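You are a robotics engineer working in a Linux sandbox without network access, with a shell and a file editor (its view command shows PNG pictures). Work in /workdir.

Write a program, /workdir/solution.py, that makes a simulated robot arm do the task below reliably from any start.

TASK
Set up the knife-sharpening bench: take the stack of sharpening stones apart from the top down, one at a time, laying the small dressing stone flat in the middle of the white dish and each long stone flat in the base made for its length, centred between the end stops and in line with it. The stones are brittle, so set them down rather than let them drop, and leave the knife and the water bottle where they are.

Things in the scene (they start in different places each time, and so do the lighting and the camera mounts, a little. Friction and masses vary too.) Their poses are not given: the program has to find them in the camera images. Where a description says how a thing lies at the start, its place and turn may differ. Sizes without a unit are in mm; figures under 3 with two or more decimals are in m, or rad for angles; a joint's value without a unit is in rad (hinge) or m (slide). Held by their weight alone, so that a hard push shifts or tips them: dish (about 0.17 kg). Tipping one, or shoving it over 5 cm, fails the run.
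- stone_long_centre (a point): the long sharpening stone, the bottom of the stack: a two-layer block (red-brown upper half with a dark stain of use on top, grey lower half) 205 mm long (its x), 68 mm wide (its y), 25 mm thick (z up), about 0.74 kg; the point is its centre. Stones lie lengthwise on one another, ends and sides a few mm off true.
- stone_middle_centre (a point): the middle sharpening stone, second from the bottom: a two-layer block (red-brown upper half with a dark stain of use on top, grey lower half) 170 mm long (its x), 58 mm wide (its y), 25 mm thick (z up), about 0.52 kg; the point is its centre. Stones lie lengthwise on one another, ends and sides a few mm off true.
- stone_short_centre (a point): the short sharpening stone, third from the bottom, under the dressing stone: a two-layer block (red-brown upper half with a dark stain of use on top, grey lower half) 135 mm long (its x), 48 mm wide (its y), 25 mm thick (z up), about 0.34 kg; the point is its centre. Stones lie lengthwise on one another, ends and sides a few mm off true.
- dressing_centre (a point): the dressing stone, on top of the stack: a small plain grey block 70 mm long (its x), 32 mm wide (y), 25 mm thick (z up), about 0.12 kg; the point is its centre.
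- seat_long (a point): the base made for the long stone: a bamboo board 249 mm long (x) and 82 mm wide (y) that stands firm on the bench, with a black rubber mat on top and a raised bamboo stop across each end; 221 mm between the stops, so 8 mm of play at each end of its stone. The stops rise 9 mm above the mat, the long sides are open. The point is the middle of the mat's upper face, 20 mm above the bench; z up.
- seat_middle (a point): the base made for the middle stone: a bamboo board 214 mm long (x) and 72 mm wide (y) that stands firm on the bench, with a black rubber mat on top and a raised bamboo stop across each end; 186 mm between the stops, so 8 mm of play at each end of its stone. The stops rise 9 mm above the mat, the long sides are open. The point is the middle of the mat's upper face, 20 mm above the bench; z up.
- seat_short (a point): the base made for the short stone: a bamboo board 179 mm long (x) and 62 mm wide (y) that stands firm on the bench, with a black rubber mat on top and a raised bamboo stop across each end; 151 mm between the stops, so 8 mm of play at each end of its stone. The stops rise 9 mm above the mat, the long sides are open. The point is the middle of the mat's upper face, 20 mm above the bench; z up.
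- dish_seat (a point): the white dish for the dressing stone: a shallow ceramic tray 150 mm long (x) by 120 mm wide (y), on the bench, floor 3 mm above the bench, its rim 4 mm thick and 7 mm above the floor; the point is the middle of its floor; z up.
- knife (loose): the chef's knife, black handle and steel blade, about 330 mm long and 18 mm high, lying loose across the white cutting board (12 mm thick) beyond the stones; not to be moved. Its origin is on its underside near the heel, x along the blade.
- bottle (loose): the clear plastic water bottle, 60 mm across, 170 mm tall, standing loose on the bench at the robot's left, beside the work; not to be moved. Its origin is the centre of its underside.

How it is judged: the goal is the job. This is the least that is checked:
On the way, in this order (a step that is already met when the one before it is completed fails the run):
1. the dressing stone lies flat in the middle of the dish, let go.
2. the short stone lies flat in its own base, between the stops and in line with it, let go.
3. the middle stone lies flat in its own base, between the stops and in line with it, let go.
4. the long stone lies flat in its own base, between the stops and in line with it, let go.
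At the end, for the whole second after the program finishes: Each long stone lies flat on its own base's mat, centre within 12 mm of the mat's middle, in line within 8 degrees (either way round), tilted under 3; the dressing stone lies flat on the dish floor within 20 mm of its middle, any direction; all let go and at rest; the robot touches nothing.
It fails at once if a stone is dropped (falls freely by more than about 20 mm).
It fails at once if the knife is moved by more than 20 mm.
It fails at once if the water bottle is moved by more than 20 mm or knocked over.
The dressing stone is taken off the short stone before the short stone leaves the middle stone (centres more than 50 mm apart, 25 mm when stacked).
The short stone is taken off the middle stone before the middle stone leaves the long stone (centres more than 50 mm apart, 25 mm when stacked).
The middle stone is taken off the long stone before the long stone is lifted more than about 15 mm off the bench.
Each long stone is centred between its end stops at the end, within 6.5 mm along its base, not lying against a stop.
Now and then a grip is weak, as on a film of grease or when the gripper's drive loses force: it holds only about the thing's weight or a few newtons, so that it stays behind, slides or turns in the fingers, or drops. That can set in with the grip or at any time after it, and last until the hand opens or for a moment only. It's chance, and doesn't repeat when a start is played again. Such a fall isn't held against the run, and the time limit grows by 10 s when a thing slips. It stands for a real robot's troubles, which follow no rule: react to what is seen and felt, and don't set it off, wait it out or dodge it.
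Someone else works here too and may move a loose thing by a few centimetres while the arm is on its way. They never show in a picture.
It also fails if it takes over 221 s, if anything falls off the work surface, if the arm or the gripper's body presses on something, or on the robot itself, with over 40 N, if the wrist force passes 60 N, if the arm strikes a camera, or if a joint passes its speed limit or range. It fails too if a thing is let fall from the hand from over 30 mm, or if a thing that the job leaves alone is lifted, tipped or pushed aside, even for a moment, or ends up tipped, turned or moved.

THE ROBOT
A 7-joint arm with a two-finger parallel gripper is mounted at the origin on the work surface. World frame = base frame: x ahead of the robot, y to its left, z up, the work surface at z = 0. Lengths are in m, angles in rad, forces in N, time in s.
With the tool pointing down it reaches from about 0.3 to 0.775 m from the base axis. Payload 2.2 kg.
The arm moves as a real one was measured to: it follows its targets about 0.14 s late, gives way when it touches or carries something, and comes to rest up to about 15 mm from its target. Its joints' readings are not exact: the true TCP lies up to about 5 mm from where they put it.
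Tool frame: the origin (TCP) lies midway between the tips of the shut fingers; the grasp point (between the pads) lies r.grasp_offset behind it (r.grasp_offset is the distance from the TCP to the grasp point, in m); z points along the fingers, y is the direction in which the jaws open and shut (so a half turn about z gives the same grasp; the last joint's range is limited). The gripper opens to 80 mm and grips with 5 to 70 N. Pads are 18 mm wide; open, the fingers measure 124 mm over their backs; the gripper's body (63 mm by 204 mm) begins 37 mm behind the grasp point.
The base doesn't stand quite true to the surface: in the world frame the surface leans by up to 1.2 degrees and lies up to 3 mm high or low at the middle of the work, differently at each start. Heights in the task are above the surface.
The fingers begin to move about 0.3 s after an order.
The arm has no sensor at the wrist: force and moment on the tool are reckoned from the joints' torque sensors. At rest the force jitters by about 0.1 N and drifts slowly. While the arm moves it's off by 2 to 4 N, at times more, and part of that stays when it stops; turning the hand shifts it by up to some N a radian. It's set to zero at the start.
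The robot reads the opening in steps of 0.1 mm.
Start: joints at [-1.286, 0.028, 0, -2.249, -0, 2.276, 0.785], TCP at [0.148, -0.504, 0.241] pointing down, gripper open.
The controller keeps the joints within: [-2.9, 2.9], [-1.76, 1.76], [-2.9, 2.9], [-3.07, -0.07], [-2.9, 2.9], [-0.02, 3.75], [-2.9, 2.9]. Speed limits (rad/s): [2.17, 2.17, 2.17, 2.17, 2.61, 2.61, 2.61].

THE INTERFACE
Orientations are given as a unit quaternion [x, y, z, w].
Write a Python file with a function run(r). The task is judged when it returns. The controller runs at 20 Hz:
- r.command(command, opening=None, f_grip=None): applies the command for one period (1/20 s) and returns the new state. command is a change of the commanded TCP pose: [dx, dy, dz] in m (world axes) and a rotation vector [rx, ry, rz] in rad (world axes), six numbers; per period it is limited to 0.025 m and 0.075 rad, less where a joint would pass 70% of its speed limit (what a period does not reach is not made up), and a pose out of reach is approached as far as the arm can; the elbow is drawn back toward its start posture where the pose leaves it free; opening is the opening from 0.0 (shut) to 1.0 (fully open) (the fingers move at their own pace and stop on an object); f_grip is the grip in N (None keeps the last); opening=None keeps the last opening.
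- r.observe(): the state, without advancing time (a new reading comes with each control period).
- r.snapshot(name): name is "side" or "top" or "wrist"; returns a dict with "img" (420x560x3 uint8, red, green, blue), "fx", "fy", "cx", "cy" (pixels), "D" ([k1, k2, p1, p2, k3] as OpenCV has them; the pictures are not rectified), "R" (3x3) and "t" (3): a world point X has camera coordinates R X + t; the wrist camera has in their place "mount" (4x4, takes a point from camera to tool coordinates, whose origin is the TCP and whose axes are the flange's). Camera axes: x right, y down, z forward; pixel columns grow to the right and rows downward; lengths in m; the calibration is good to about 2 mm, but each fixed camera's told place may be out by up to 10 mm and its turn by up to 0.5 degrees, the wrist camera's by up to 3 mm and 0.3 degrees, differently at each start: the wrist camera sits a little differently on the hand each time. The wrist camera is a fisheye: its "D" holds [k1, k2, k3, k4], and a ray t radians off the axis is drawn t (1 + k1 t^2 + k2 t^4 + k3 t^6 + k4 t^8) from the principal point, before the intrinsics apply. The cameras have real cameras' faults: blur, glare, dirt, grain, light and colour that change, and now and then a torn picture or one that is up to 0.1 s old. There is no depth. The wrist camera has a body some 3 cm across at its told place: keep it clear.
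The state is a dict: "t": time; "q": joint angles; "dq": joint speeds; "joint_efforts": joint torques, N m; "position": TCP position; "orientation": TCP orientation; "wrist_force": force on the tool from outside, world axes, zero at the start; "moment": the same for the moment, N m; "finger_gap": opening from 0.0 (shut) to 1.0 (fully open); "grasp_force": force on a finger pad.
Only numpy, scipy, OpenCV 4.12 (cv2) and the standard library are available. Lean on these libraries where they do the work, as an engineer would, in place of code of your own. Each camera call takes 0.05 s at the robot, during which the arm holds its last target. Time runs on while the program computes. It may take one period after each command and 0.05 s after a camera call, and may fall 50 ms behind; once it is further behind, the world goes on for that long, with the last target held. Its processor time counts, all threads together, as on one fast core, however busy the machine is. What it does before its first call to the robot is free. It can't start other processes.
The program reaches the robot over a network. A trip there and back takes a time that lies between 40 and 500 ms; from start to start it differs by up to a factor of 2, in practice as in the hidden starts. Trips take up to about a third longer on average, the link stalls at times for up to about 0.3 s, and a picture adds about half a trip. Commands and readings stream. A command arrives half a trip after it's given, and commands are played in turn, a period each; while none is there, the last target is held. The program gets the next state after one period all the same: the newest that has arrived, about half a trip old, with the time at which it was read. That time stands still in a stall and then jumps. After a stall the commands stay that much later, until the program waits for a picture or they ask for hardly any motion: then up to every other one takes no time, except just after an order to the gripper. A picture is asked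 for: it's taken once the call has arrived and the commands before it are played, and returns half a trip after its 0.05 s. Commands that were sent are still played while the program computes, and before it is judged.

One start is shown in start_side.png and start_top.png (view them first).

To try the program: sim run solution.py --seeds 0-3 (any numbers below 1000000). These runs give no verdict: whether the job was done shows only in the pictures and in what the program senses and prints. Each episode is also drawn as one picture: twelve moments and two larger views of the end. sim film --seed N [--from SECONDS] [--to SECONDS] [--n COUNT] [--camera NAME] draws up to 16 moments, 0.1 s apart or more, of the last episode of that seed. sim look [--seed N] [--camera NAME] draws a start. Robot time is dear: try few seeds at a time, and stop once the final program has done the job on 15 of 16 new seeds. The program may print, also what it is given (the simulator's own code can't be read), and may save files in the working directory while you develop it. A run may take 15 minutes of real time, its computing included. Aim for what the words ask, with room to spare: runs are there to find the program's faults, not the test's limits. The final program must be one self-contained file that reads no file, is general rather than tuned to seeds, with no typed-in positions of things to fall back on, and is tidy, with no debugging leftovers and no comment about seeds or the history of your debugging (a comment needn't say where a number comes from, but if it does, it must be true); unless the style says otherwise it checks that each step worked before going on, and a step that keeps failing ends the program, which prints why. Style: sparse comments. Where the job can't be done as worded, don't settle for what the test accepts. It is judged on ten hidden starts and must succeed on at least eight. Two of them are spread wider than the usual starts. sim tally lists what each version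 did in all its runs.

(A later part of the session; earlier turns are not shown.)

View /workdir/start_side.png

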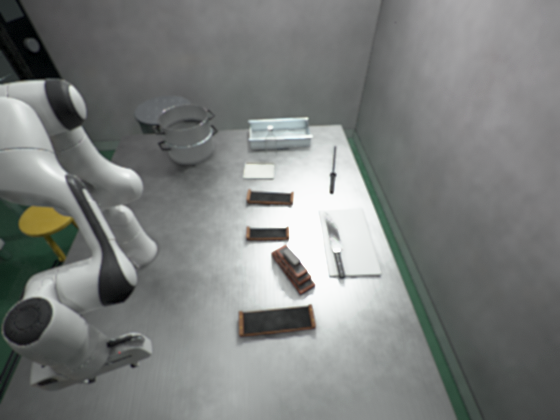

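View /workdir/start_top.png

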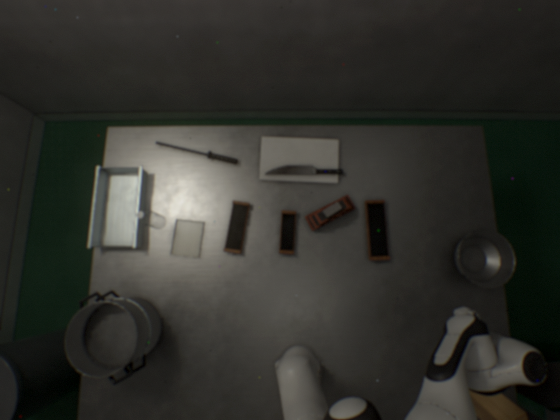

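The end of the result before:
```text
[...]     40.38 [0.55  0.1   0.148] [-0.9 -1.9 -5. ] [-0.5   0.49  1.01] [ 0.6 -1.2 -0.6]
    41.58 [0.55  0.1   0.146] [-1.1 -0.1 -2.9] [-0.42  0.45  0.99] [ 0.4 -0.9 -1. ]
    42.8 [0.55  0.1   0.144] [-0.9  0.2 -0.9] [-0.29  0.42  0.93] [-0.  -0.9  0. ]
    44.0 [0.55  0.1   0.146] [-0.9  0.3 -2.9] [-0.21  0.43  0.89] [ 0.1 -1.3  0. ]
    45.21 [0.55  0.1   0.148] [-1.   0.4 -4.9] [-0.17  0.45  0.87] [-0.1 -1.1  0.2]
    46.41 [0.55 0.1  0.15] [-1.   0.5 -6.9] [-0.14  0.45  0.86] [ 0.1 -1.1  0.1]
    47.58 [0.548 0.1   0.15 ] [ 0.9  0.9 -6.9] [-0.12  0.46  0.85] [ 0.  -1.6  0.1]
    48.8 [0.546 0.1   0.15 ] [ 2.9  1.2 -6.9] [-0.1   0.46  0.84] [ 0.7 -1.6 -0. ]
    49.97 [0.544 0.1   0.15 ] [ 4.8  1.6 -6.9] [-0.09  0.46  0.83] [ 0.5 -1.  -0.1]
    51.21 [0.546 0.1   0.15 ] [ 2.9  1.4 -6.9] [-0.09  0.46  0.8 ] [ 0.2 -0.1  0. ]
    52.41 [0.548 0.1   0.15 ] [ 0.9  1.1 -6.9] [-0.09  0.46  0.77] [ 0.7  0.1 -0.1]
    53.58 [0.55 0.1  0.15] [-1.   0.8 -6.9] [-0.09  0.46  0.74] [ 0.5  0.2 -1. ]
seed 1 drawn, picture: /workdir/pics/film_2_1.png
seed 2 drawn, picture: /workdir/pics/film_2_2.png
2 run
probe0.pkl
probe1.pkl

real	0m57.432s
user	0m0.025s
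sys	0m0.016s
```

```bash
cd /workdir; python3 -c "
import cv2,numpy as np,pickle
for k in (0,1):
  log,sh=pickle.load(open(f'data/probe{k}.pkl','rb'))
  ims=[s['img'][:,:,::-1] for s in sh if s['name']=='wrist'][1:]
  cv2.imwrite(f'm{k}.png',np.vstack([np.hstack(ims[0:3]),np.hstack(ims[3:6]),np.hstack([ims[6],ims[7],ims[9]])]))
"
```

View /workdir/m0.png

View /workdir/m1.png

View /workdir/pics/film_2_2.png

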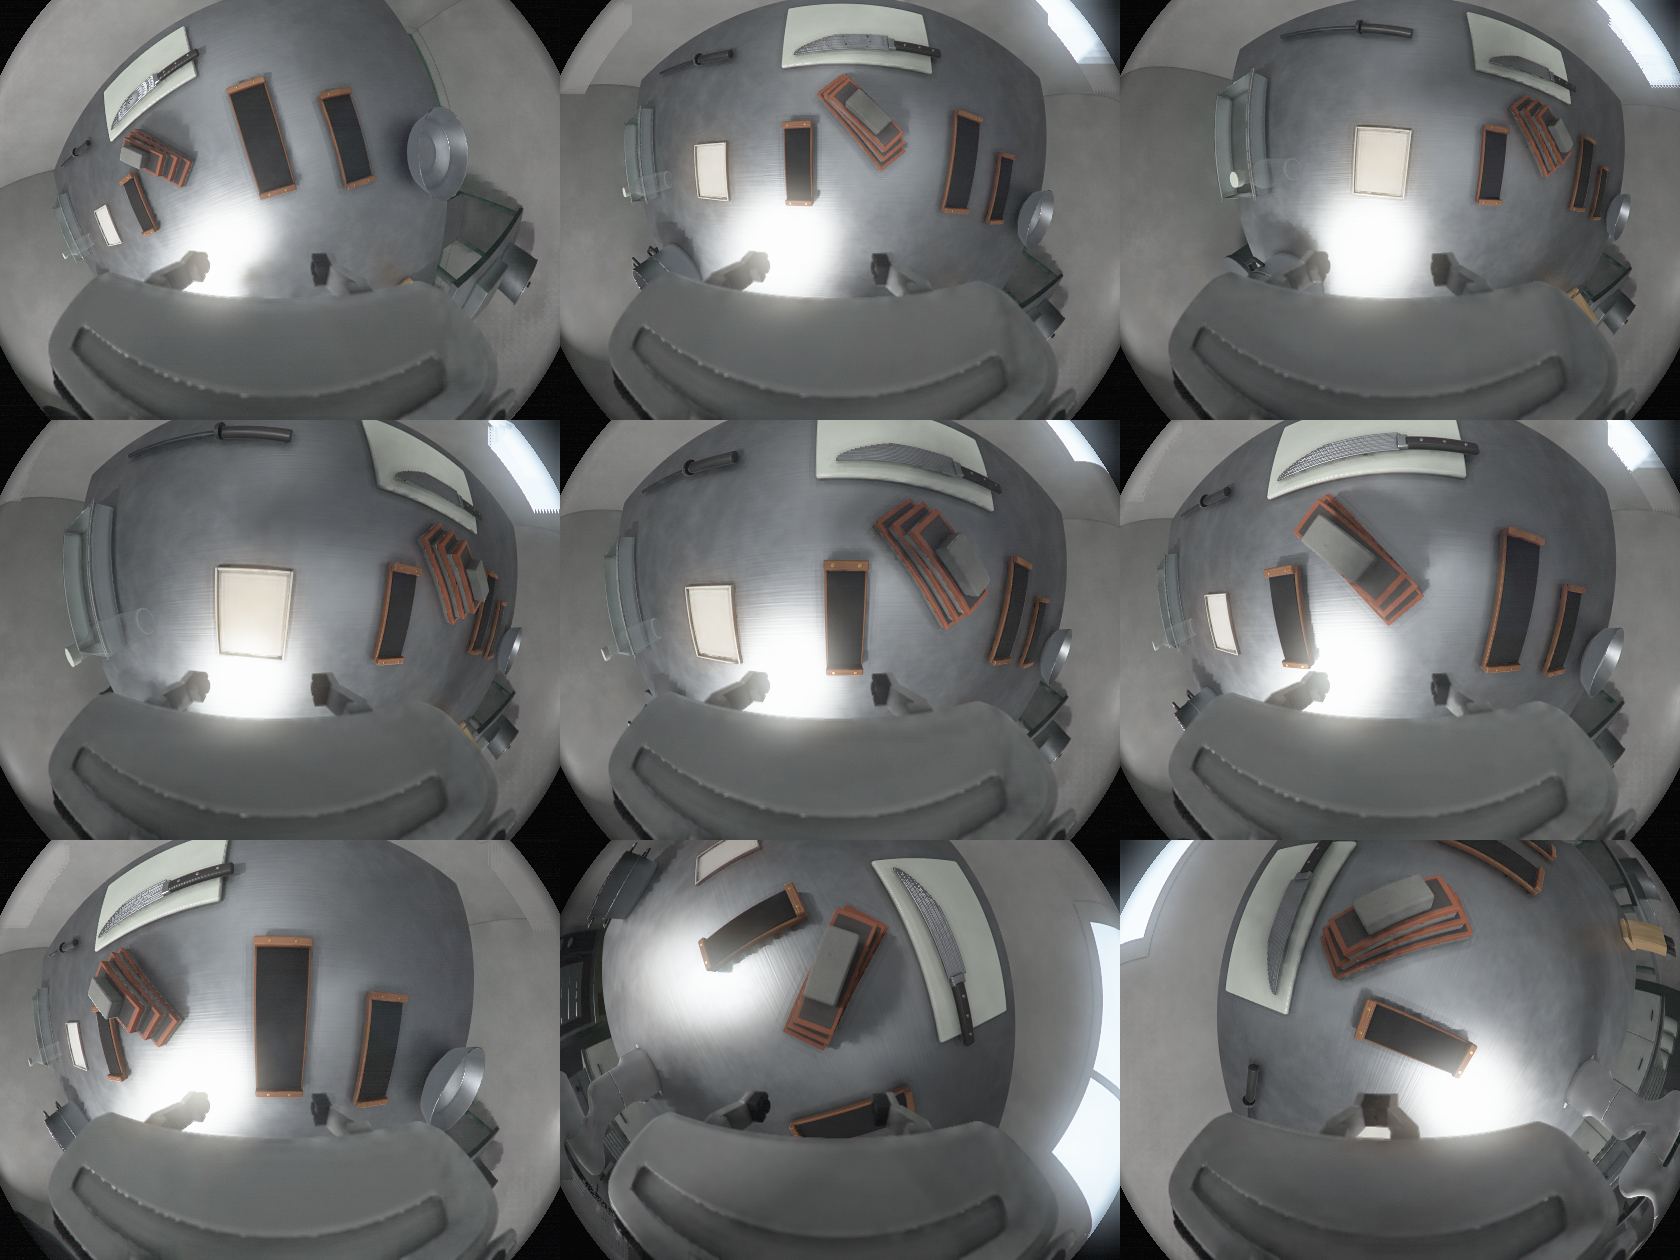

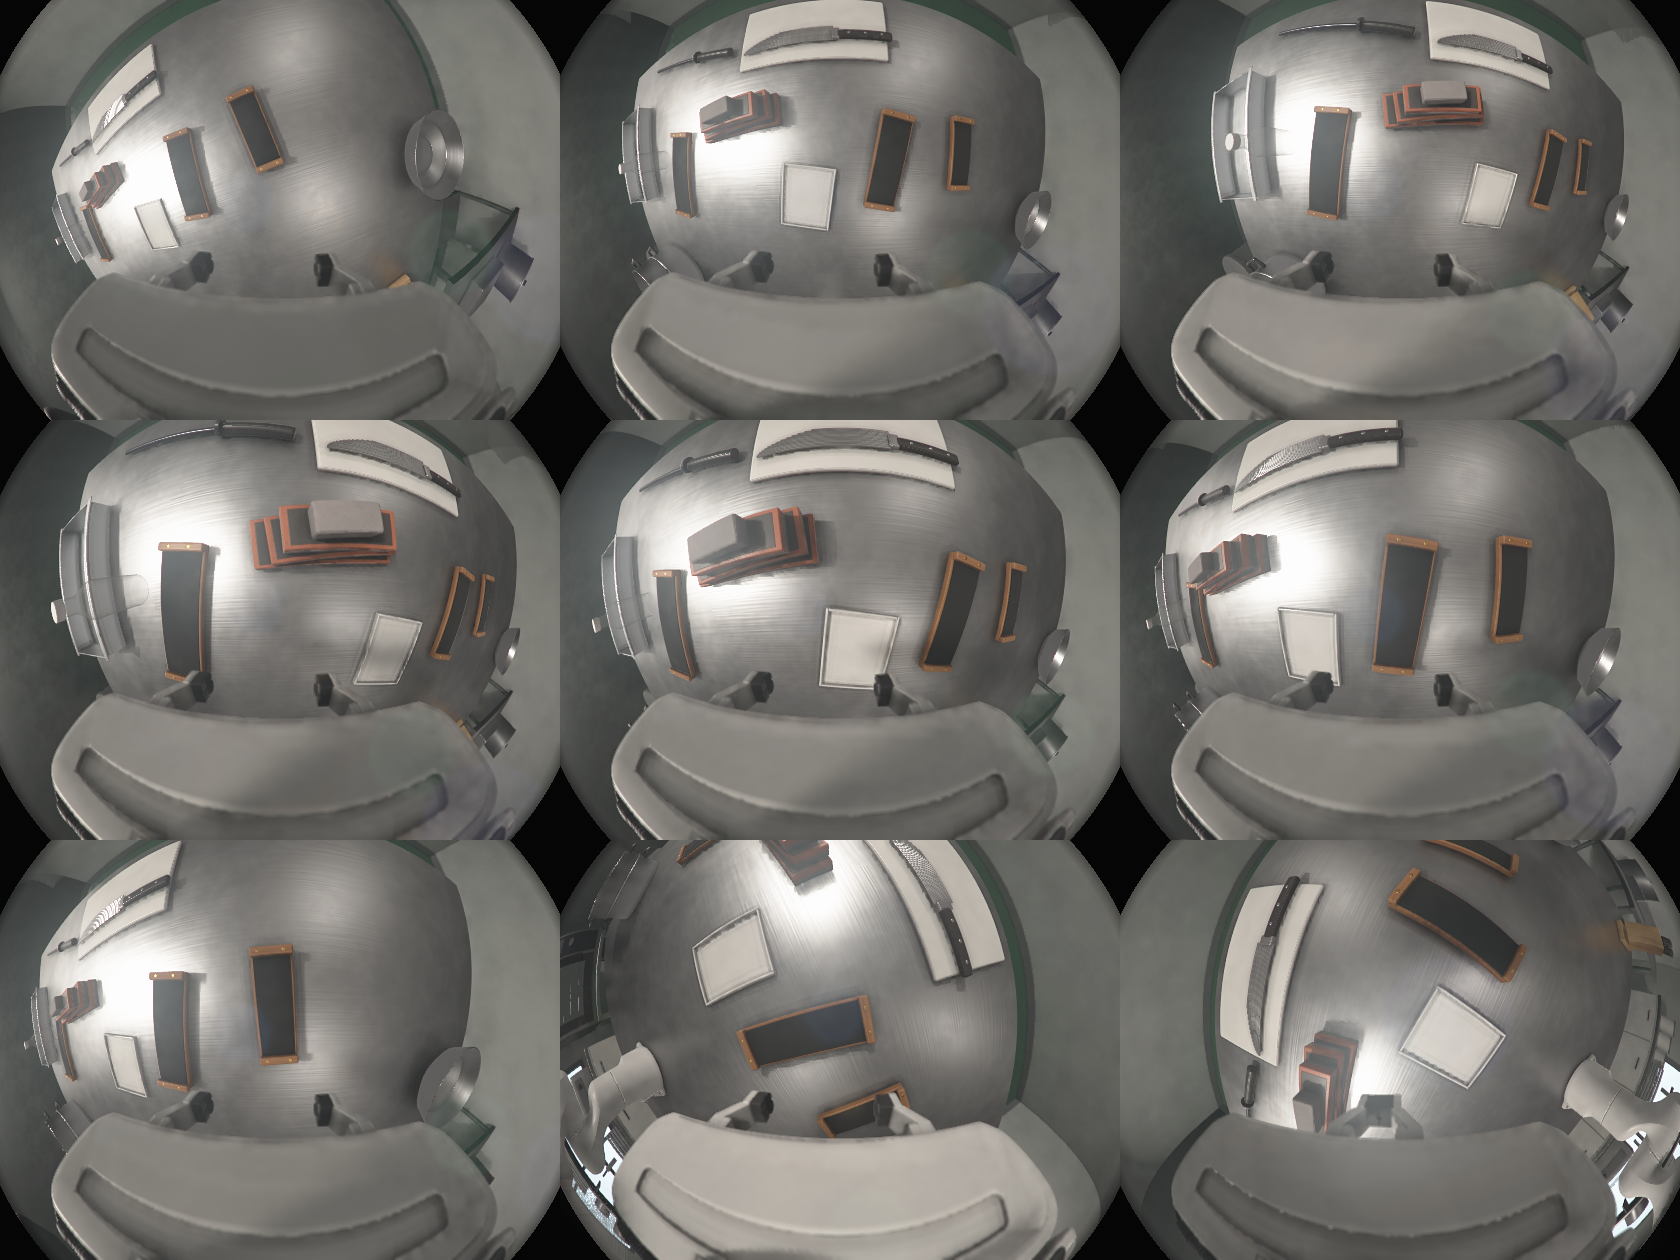

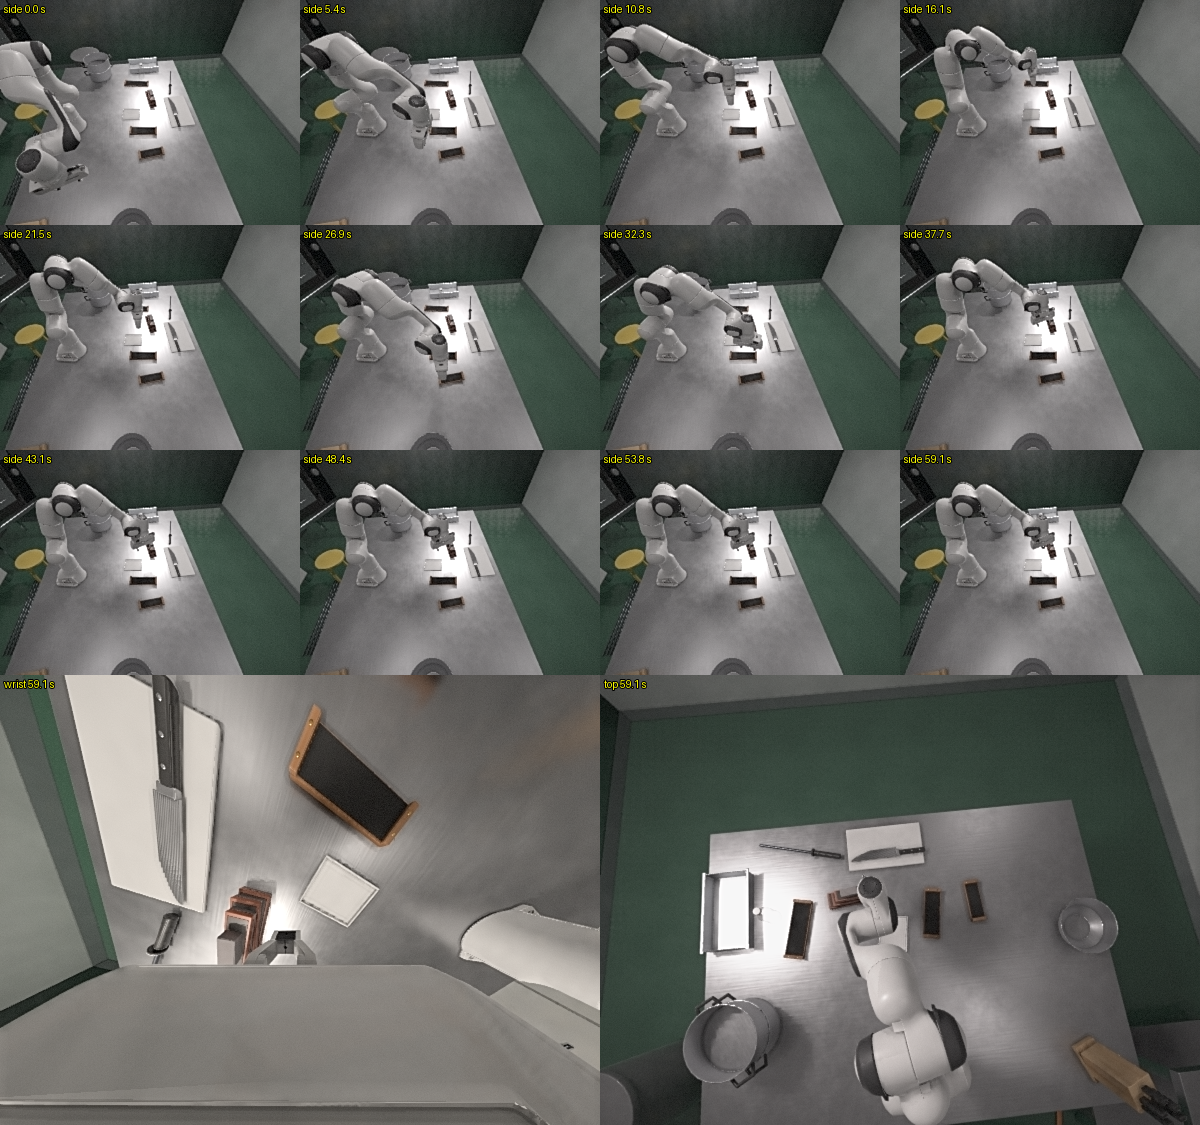

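```bash
cd /workdir; python3 -c "
import cv2,numpy as np,pickle
out=[]
def crop(im,x,y,w=200,h=200,k=4): return cv2.resize(im[y:y+h,x:x+w],None,fx=k,fy=k,interpolation=cv2.INTER_CUBIC)
A=[s['img'][:,:,::-1] for s in pickle.load(open('data/probe0.pkl','rb'))[1] if s['name']=='wrist'][1:]
B=[s['img'][:,:,::-1] for s in pickle.load(open('data/probe1.pkl','rb'))[1] if s['name']=='wrist'][1:]
cv2.imwrite('m.png',np.vstack([np.hstack([crop(A[6],170,85),crop(A[7],180,40)]),np.hstack([crop(A[3],160,110),crop(B[3],220,30)])]))
cv2.imwrite('m2.png',np.vstack([np.hstack([crop(x,160,230,200,80) for x in p]) for p in [(A[1],B[1]),(A[9],B[9]),(A[7],B[8])]]))
"; python3 -c "import matplotlib; print(matplotlib.__version__)"
```

View /workdir/m.png

View /workdir/m2.png

```bash
cd /workdir; python3 -c "
import numpy as np,pickle
from scipy.spatial.transform import Rotation as Rot
np.set_printoptions(linewidth=200,suppress=True,precision=2)
log,sh=pickle.load(open('data/probe0.pkl','rb'))
for i in list(range(200,310,2))+list(range(len(log)-31,len(log),2)):
  p,q,s=log[i]; print(i,round(s['t'],2),p*1000,(s['position']-p)*1000,(Rot.from_quat(s['orientation'])*Rot.from_quat(q).inv()).as_rotvec(degrees=True),s['wrist_force'],s['moment'],round(s['finger_gap'],3),round(s['grasp_force'],1))
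print([round(s['state']['t'],2) for s in sh])
"
```

```text
Traceback (most recent call last):
  File "<string>", line 1, in <module>
    import matplotlib; print(matplotlib.__version__)
    ^^^^^^^^^^^^^^^^^
ModuleNotFoundError: No module named 'matplotlib'
```

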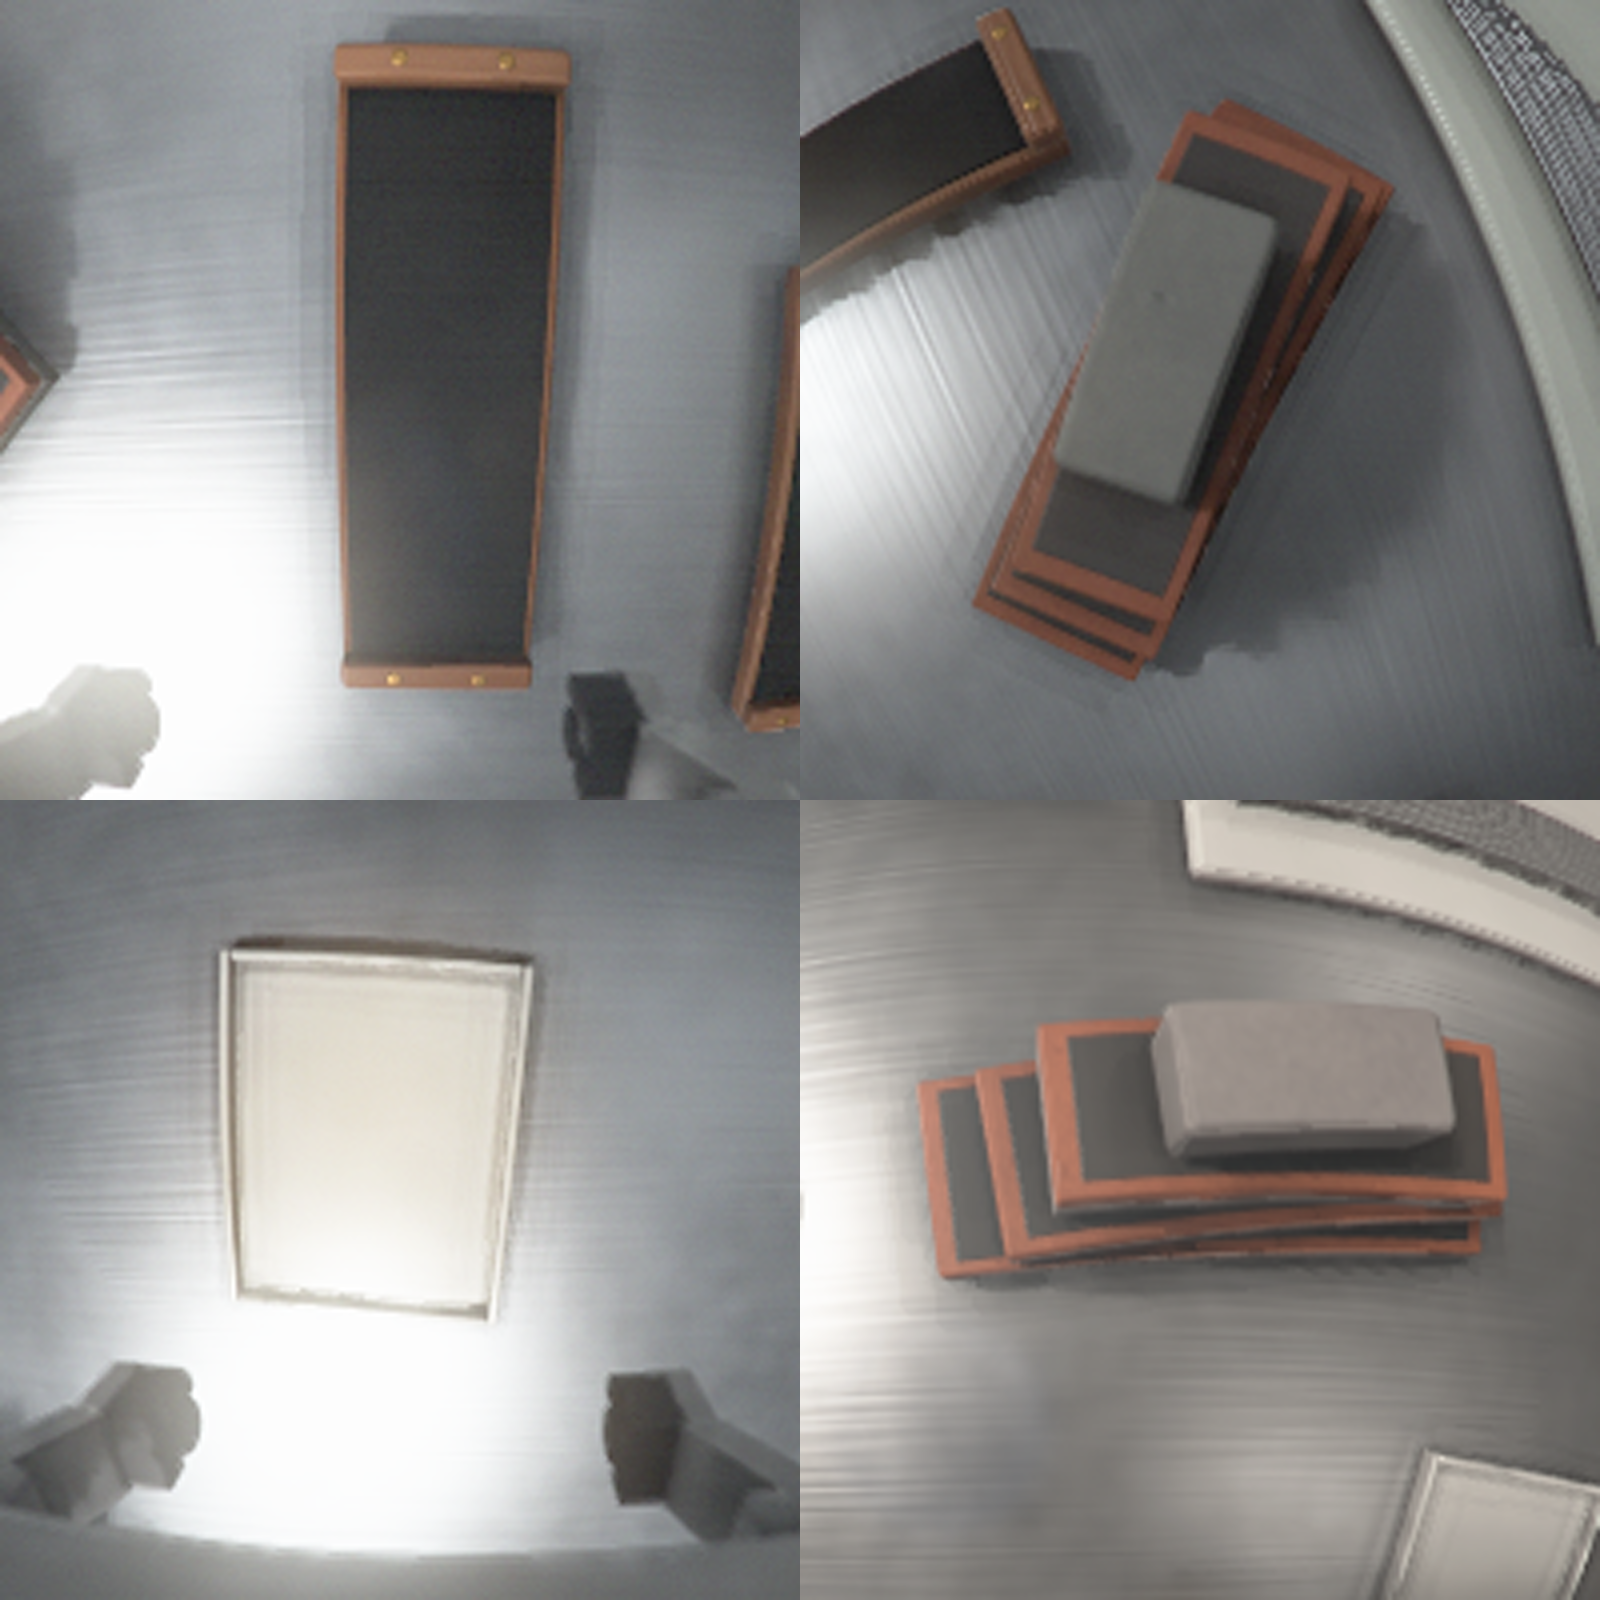

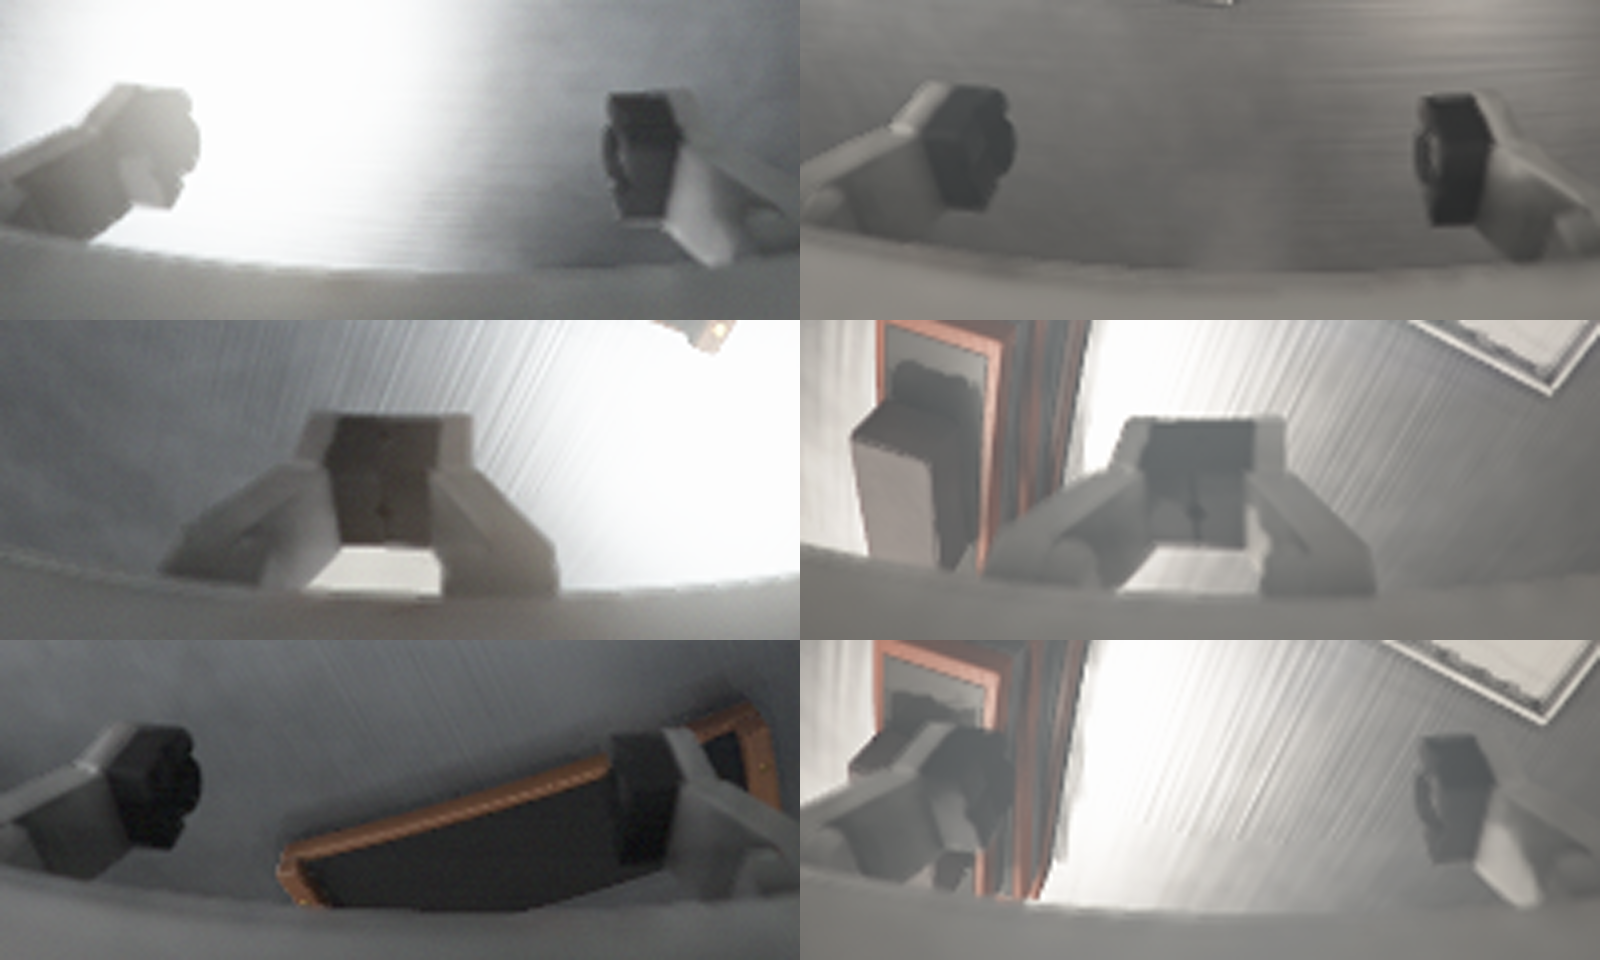

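```text
200 13.0 [450.56 300.   248.88] [-3.06 -3.1  -1.43] [ 0.73 -0.03  0.41] [0.82 3.69 0.91] [ 0.05 -0.06  0.33] 1.0 0.0
202 13.09 [454.61 300.   240.77] [-7.09 -3.11  6.68] [ 0.73 -0.04  0.41] [0.87 3.88 0.88] [ 0.03 -0.07  0.32] 1.0 0.0
204 13.19 [461.6  300.   226.81] [-14.04  -3.17  20.64] [ 0.73 -0.04  0.4 ] [0.54 3.61 0.87] [ 0.03 -0.04  0.31] 1.0 0.0
206 13.29 [470.34 300.   209.33] [-22.77  -3.2   38.12] [ 0.73 -0.03  0.4 ] [0.73 3.85 0.98] [ 0.04 -0.06  0.32] 1.0 0.0
208 13.39 [479.66 300.   190.67] [-31.99  -3.45  56.36] [0.71 0.   0.37] [0.84 3.85 1.5 ] [ 0.02 -0.09  0.34] 1.0 0.0
210 13.49 [488.4  300.   173.19] [-40.18  -4.2   71.14] [0.62 0.21 0.28] [0.48 4.24 1.71] [ 0.03 -0.    0.37] 1.0 0.0
212 13.59 [495.39 300.   159.23] [-43.62  -4.93  77.79] [0.59 0.17 0.21] [0.81 3.14 0.55] [0.06 0.1  0.28] 1.0 0.0
214 13.68 [499.44 300.   151.12] [-41.92  -5.67  74.05] [0.6  0.09 0.12] [0.18 4.35 1.1 ] [0.07 0.03 0.36] 1.0 0.0
216 13.78 [500. 300. 150.] [-34.59  -6.34  58.13] [ 0.59  0.12 -0.01] [0.2  3.55 0.24] [0.05 0.05 0.29] 1.0 0.0
218 13.89 [500. 300. 150.] [-25.1   -6.76  37.39] [ 0.56  0.25 -0.19] [-0.15  3.44 -0.06] [0.05 0.01 0.29] 1.0 0.0
220 13.97 [500. 300. 150.] [-18.76  -6.77  23.43] [ 0.54  0.39 -0.33] [1.07 5.05 0.15] [ 0.08 -0.05  0.43] 1.0 0.0
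222 14.07 [500. 300. 150.] [-11.2   -6.34   6.57] [ 0.49  0.65 -0.54] [ 1.43  4.37 -0.39] [ 0.06 -0.07  0.37] 1.0 0.0
224 14.18 [500. 300. 150.] [-6.55 -5.37 -3.41] [ 0.44  0.89 -0.69] [ 2.87  3.49 -1.02] [ 0.07 -0.06  0.34] 1.0 0.0
226 14.29 [500. 300. 150.] [-4.38 -4.12 -5.93] [ 0.39  0.91 -0.69] [ 0.12  3.97 -0.18] [ 0.08 -0.01  0.3 ] 1.0 0.0
228 14.39 [500. 300. 150.] [-3.3  -2.87 -4.81] [ 0.42  0.72 -0.62] [ 0.07  2.98 -0.04] [0.03 0.05 0.25] 1.0 0.0
230 14.5 [500. 300. 150.] [-2.62 -1.87 -3.94] [ 0.41  0.57 -0.54] [ 0.55  4.07 -0.74] [0.11 0.06 0.33] 1.0 0.0
232 14.59 [500. 300. 150.] [-2.41 -1.69 -3.77] [ 0.36  0.5  -0.51] [ 1.24  4.45 -0.57] [0.1  0.04 0.37] 1.0 0.0
234 14.69 [500. 300. 150.] [-2.33 -1.86 -3.86] [ 0.29  0.47 -0.5 ] [ 1.2   4.27 -0.29] [0.08 0.01 0.38] 1.0 0.0
236 15.32 [500.  299.3 150. ] [-1.95 -1.85 -4.16] [-0.03  0.31 -0.47] [ 0.77  3.61 -0.39] [0.07 0.05 0.32] 1.0 0.0
238 15.43 [500.   294.02 150.  ] [-1.91  3.4  -4.15] [-0.03  0.3  -0.47] [ 0.87  3.55 -0.17] [0.09 0.04 0.3 ] 1.0 0.0
240 15.53 [500.   284.21 150.  ] [-1.9  13.17 -4.16] [-0.03  0.3  -0.47] [ 0.86  3.48 -0.38] [0.07 0.03 0.3 ] 1.0 0.0
242 15.63 [500.   270.67 150.  ] [-1.86 26.69 -4.14] [-0.03  0.3  -0.48] [ 0.7   3.33 -0.52] [0.08 0.05 0.3 ] 1.0 0.0
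244 15.73 [500.   254.17 150.  ] [-1.63 42.77 -4.17] [-0.05  0.29 -0.52] [ 0.34  4.4  -0.39] [0.13 0.06 0.33] 1.0 0.0
246 15.83 [500.  235.5 150. ] [-0.42 59.34 -4.25] [-0.12  0.26 -0.61] [ 0.01  4.47 -0.41] [0.15 0.1  0.33] 1.0 0.0
248 15.94 [500.   215.46 150.  ] [ 2.61 73.57 -4.65] [-0.32  0.2  -0.55] [1.44 4.19 0.31] [0.15 0.02 0.34] 1.0 0.0
250 16.03 [500.   194.83 150.  ] [ 5.33 85.51 -6.18] [-0.64  0.23 -0.43] [-0.02  4.57  0.14] [0.15 0.01 0.32] 1.0 0.0
252 16.14 [500.   174.39 150.  ] [ 7.75 91.19 -8.48] [-0.95  0.26 -0.3 ] [ 1.18  4.52 -0.32] [0.17 0.02 0.36] 1.0 0.0
254 16.23 [500.   154.94 150.  ] [ 9.18 94.5  -9.74] [-1.06  0.32 -0.26] [ 1.08  5.46 -0.16] [ 0.18 -0.    0.41] 1.0 0.0
256 16.34 [500.   137.26 150.  ] [ 10.39  89.98 -10.05] [-1.11  0.39 -0.27] [1.52 3.69 0.38] [ 0.1  -0.07  0.34] 1.0 0.0
258 16.43 [500.   122.14 150.  ] [10.9  85.68 -9.59] [-1.12  0.42 -0.3 ] [ 1.17  5.27 -0.21] [ 0.16 -0.    0.45] 1.0 0.0
260 16.54 [500.   110.37 150.  ] [10.85 74.69 -8.86] [-1.12  0.46 -0.31] [1.3  4.73 0.3 ] [ 0.12 -0.03  0.43] 1.0 0.0
262 16.62 [500.   102.72 150.  ] [10.51 65.26 -8.41] [-1.12  0.49 -0.32] [1.05 4.44 0.47] [ 0.09 -0.03  0.4 ] 1.0 0.0
264 16.73 [500. 100. 150.] [ 9.86 47.36 -8.01] [-1.11  0.54 -0.34] [ 1.7   4.17 -0.09] [0.1  0.   0.39] 1.0 0.0
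266 16.84 [500. 100. 150.] [ 9.11 29.82 -7.75] [-1.11  0.57 -0.35] [ 2.07  5.17 -0.01] [ 0.12 -0.04  0.51] 1.0 0.0
268 16.93 [500. 100. 150.] [ 8.48 17.59 -7.63] [-1.1   0.6  -0.35] [1.01 4.62 0.5 ] [ 0.09 -0.02  0.43] 1.0 0.0
270 17.03 [500. 100. 150.] [ 7.88  7.56 -7.51] [-1.09  0.62 -0.36] [2.35 4.21 0.44] [ 0.06 -0.08  0.43] 1.0 0.0
272 17.13 [500. 100. 150.] [ 7.33  1.94 -7.38] [-1.08  0.63 -0.37] [0.8  4.82 0.6 ] [ 0.07 -0.04  0.46] 1.0 0.0
274 17.23 [500. 100. 150.] [ 6.89  0.56 -7.27] [-1.07  0.62 -0.37] [ 1.29  5.56 -0.16] [0.12 0.   0.51] 1.0 0.0
276 17.33 [500. 100. 150.] [ 6.66  0.55 -7.25] [-1.07  0.62 -0.36] [ 1.29  5.16 -0.15] [0.16 0.01 0.42] 1.0 0.0
278 17.43 [500. 100. 150.] [ 6.64  0.54 -7.26] [-1.07  0.62 -0.37] [ 1.53  4.92 -0.2 ] [ 0.13 -0.01  0.44] 1.0 0.0
280 17.53 [500. 100. 150.] [ 6.64  0.54 -7.26] [-1.07  0.62 -0.37] [ 1.53  5.02 -0.15] [0.14 0.01 0.45] 1.0 0.0
282 17.64 [500. 100. 150.] [ 6.65  0.55 -7.25] [-1.07  0.62 -0.36] [ 1.44  5.09 -0.17] [0.14 0.01 0.44] 1.0 0.0
284 17.73 [500. 100. 150.] [ 6.65  0.54 -7.25] [-1.07  0.62 -0.36] [ 1.41  5.08 -0.19] [0.14 0.02 0.45] 1.0 0.0
286 18.35 [500.    97.28 150.  ] [ 6.52  3.92 -7.25] [-1.06  0.62 -0.3 ] [1.4  3.94 0.36] [ 0.11 -0.03  0.33] 1.0 0.0
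288 18.45 [500.    89.63 150.  ] [ 6.52 11.56 -7.26] [-1.06  0.62 -0.3 ] [1.22 4.   0.35] [ 0.1  -0.04  0.34] 1.0 0.0
290 18.54 [500.    77.86 150.  ] [ 6.51 23.33 -7.27] [-1.06  0.62 -0.3 ] [1.31 3.99 0.36] [ 0.11 -0.01  0.36] 1.0 0.0
292 18.66 [500.    62.74 150.  ] [ 6.52 38.42 -7.26] [-1.06  0.62 -0.3 ] [1.5  3.95 0.45] [ 0.11 -0.06  0.34] 1.0 0.0
294 18.75 [500.    45.06 150.  ] [ 6.52 55.2  -7.39] [-1.06  0.63 -0.3 ] [ 1.93  4.19 -0.24] [0.18 0.02 0.36] 1.0 0.0
296 18.86 [500.    25.61 150.  ] [ 6.6  70.17 -7.66] [-1.05  0.66 -0.24] [1.57 4.94 0.42] [ 0.18 -0.04  0.38] 1.0 0.0
298 18.95 [500.     5.17 150.  ] [ 6.83 82.75 -7.87] [-1.05  0.69 -0.17] [ 1.81  4.6  -0.54] [0.2  0.02 0.35] 1.0 0.0
300 19.06 [500.   -15.46 150.  ] [ 7.27 88.58 -8.02] [-1.05  0.73 -0.15] [ 1.15  4.42 -0.26] [0.18 0.03 0.33] 1.0 0.0
302 19.14 [500.  -35.5 150. ] [ 7.6  94.15 -7.99] [-1.04  0.75 -0.17] [1.3  4.75 0.14] [ 0.16 -0.03  0.39] 1.0 0.0
304 19.25 [500.   -54.17 150.  ] [ 7.77 92.09 -7.8 ] [-1.04  0.79 -0.2 ] [ 2.02  5.51 -0.61] [0.19 0.05 0.47] 1.0 0.0
306 19.36 [500.   -70.67 150.  ] [ 7.63 86.35 -7.56] [-1.02  0.82 -0.22] [ 2.41  4.78 -0.54] [ 0.14 -0.    0.43] 1.0 0.0
308 19.45 [500.   -84.21 150.  ] [ 7.34 80.5  -7.33] [-1.01  0.85 -0.24] [1.38 3.86 0.21] [ 0.12 -0.02  0.37] 1.0 0.0
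863 49.29 [550. 100. 150.] [-1.    0.72 -6.93] [-0.09  0.46  0.74] [ 1.45 -0.09  0.86] [-0.08 -0.05  0.13] 1.0 0.0
865 49.39 [550. 100. 150.] [-1.    0.72 -6.93] [-0.09  0.46  0.74] [ 1.46 -0.22  0.79] [-0.09 -0.04  0.13] 1.0 0.0
867 49.49 [550. 100. 150.] [-1.    0.71 -6.94] [-0.09  0.46  0.74] [ 1.47 -0.18  0.78] [-0.09 -0.05  0.11] 1.0 0.0
869 49.58 [550. 100. 150.] [-1.01  0.72 -6.94] [-0.09  0.46  0.74] [ 1.49 -0.16  0.84] [-0.1  -0.05  0.12] 1.0 0.0
871 49.69 [550. 100. 150.] [-1.    0.73 -6.93] [-0.09  0.46  0.74] [ 1.45 -0.17  0.86] [-0.09 -0.05  0.11] 1.0 0.0
873 49.79 [550. 100. 150.] [-1.    0.71 -6.93] [-0.09  0.46  0.74] [ 1.43 -0.26  0.82] [-0.1  -0.05  0.13] 1.0 0.0
875 49.88 [550. 100. 150.] [-1.    0.72 -6.93] [-0.09  0.46  0.74] [ 1.49 -0.34  0.89] [-0.11 -0.06  0.11] 1.0 0.0
877 49.99 [550. 100. 150.] [-0.99  0.72 -6.93] [-0.09  0.46  0.74] [ 1.45 -0.31  0.89] [-0.13 -0.05  0.11] 0.95 0.0
879 50.1 [550. 100. 150.] [-1.    0.73 -6.93] [-0.09  0.46  0.74] [ 1.47 -0.34  0.94] [-0.12 -0.05  0.1 ] 0.825 0.0
881 50.19 [550. 100. 150.] [-1.    0.72 -6.93] [-0.09  0.46  0.74] [ 1.41 -0.37  0.99] [-0.13 -0.04  0.12] 0.712 0.0
883 50.28 [550. 100. 150.] [-1.01  0.72 -6.95] [-0.09  0.46  0.74] [ 1.46 -0.33  1.01] [-0.12 -0.05  0.11] 0.598 0.0
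885 50.39 [550. 100. 150.] [-0.99  0.72 -6.92] [-0.09  0.46  0.74] [ 1.49 -0.32  1.11] [-0.12 -0.05  0.11] 0.463 0.0
887 50.5 [550. 100. 150.] [-0.99  0.72 -6.93] [-0.09  0.46  0.74] [ 1.42 -0.35  1.13] [-0.12 -0.06  0.11] 0.329 0.0
889 50.58 [550. 100. 150.] [-1.    0.72 -6.94] [-0.09  0.46  0.74] [ 1.36 -0.38  1.17] [-0.12 -0.06  0.11] 0.225 0.0
891 50.69 [550. 100. 150.] [-0.99  0.72 -6.92] [-0.09  0.46  0.74] [ 1.39 -0.39  1.21] [-0.11 -0.04  0.11] 0.091 0.0
893 50.79 [550. 100. 150.] [-1.    0.72 -6.93] [-0.09  0.46  0.74] [ 1.46 -0.4   1.2 ] [-0.12 -0.05  0.13] 0.013 0.0
[0.34, 0.84, 1.38, 5.42, 9.2, 12.93, 15.28, 18.26, 21.23, 24.2, 28.28, 34.89, 51.31, 51.8, 52.3]
```

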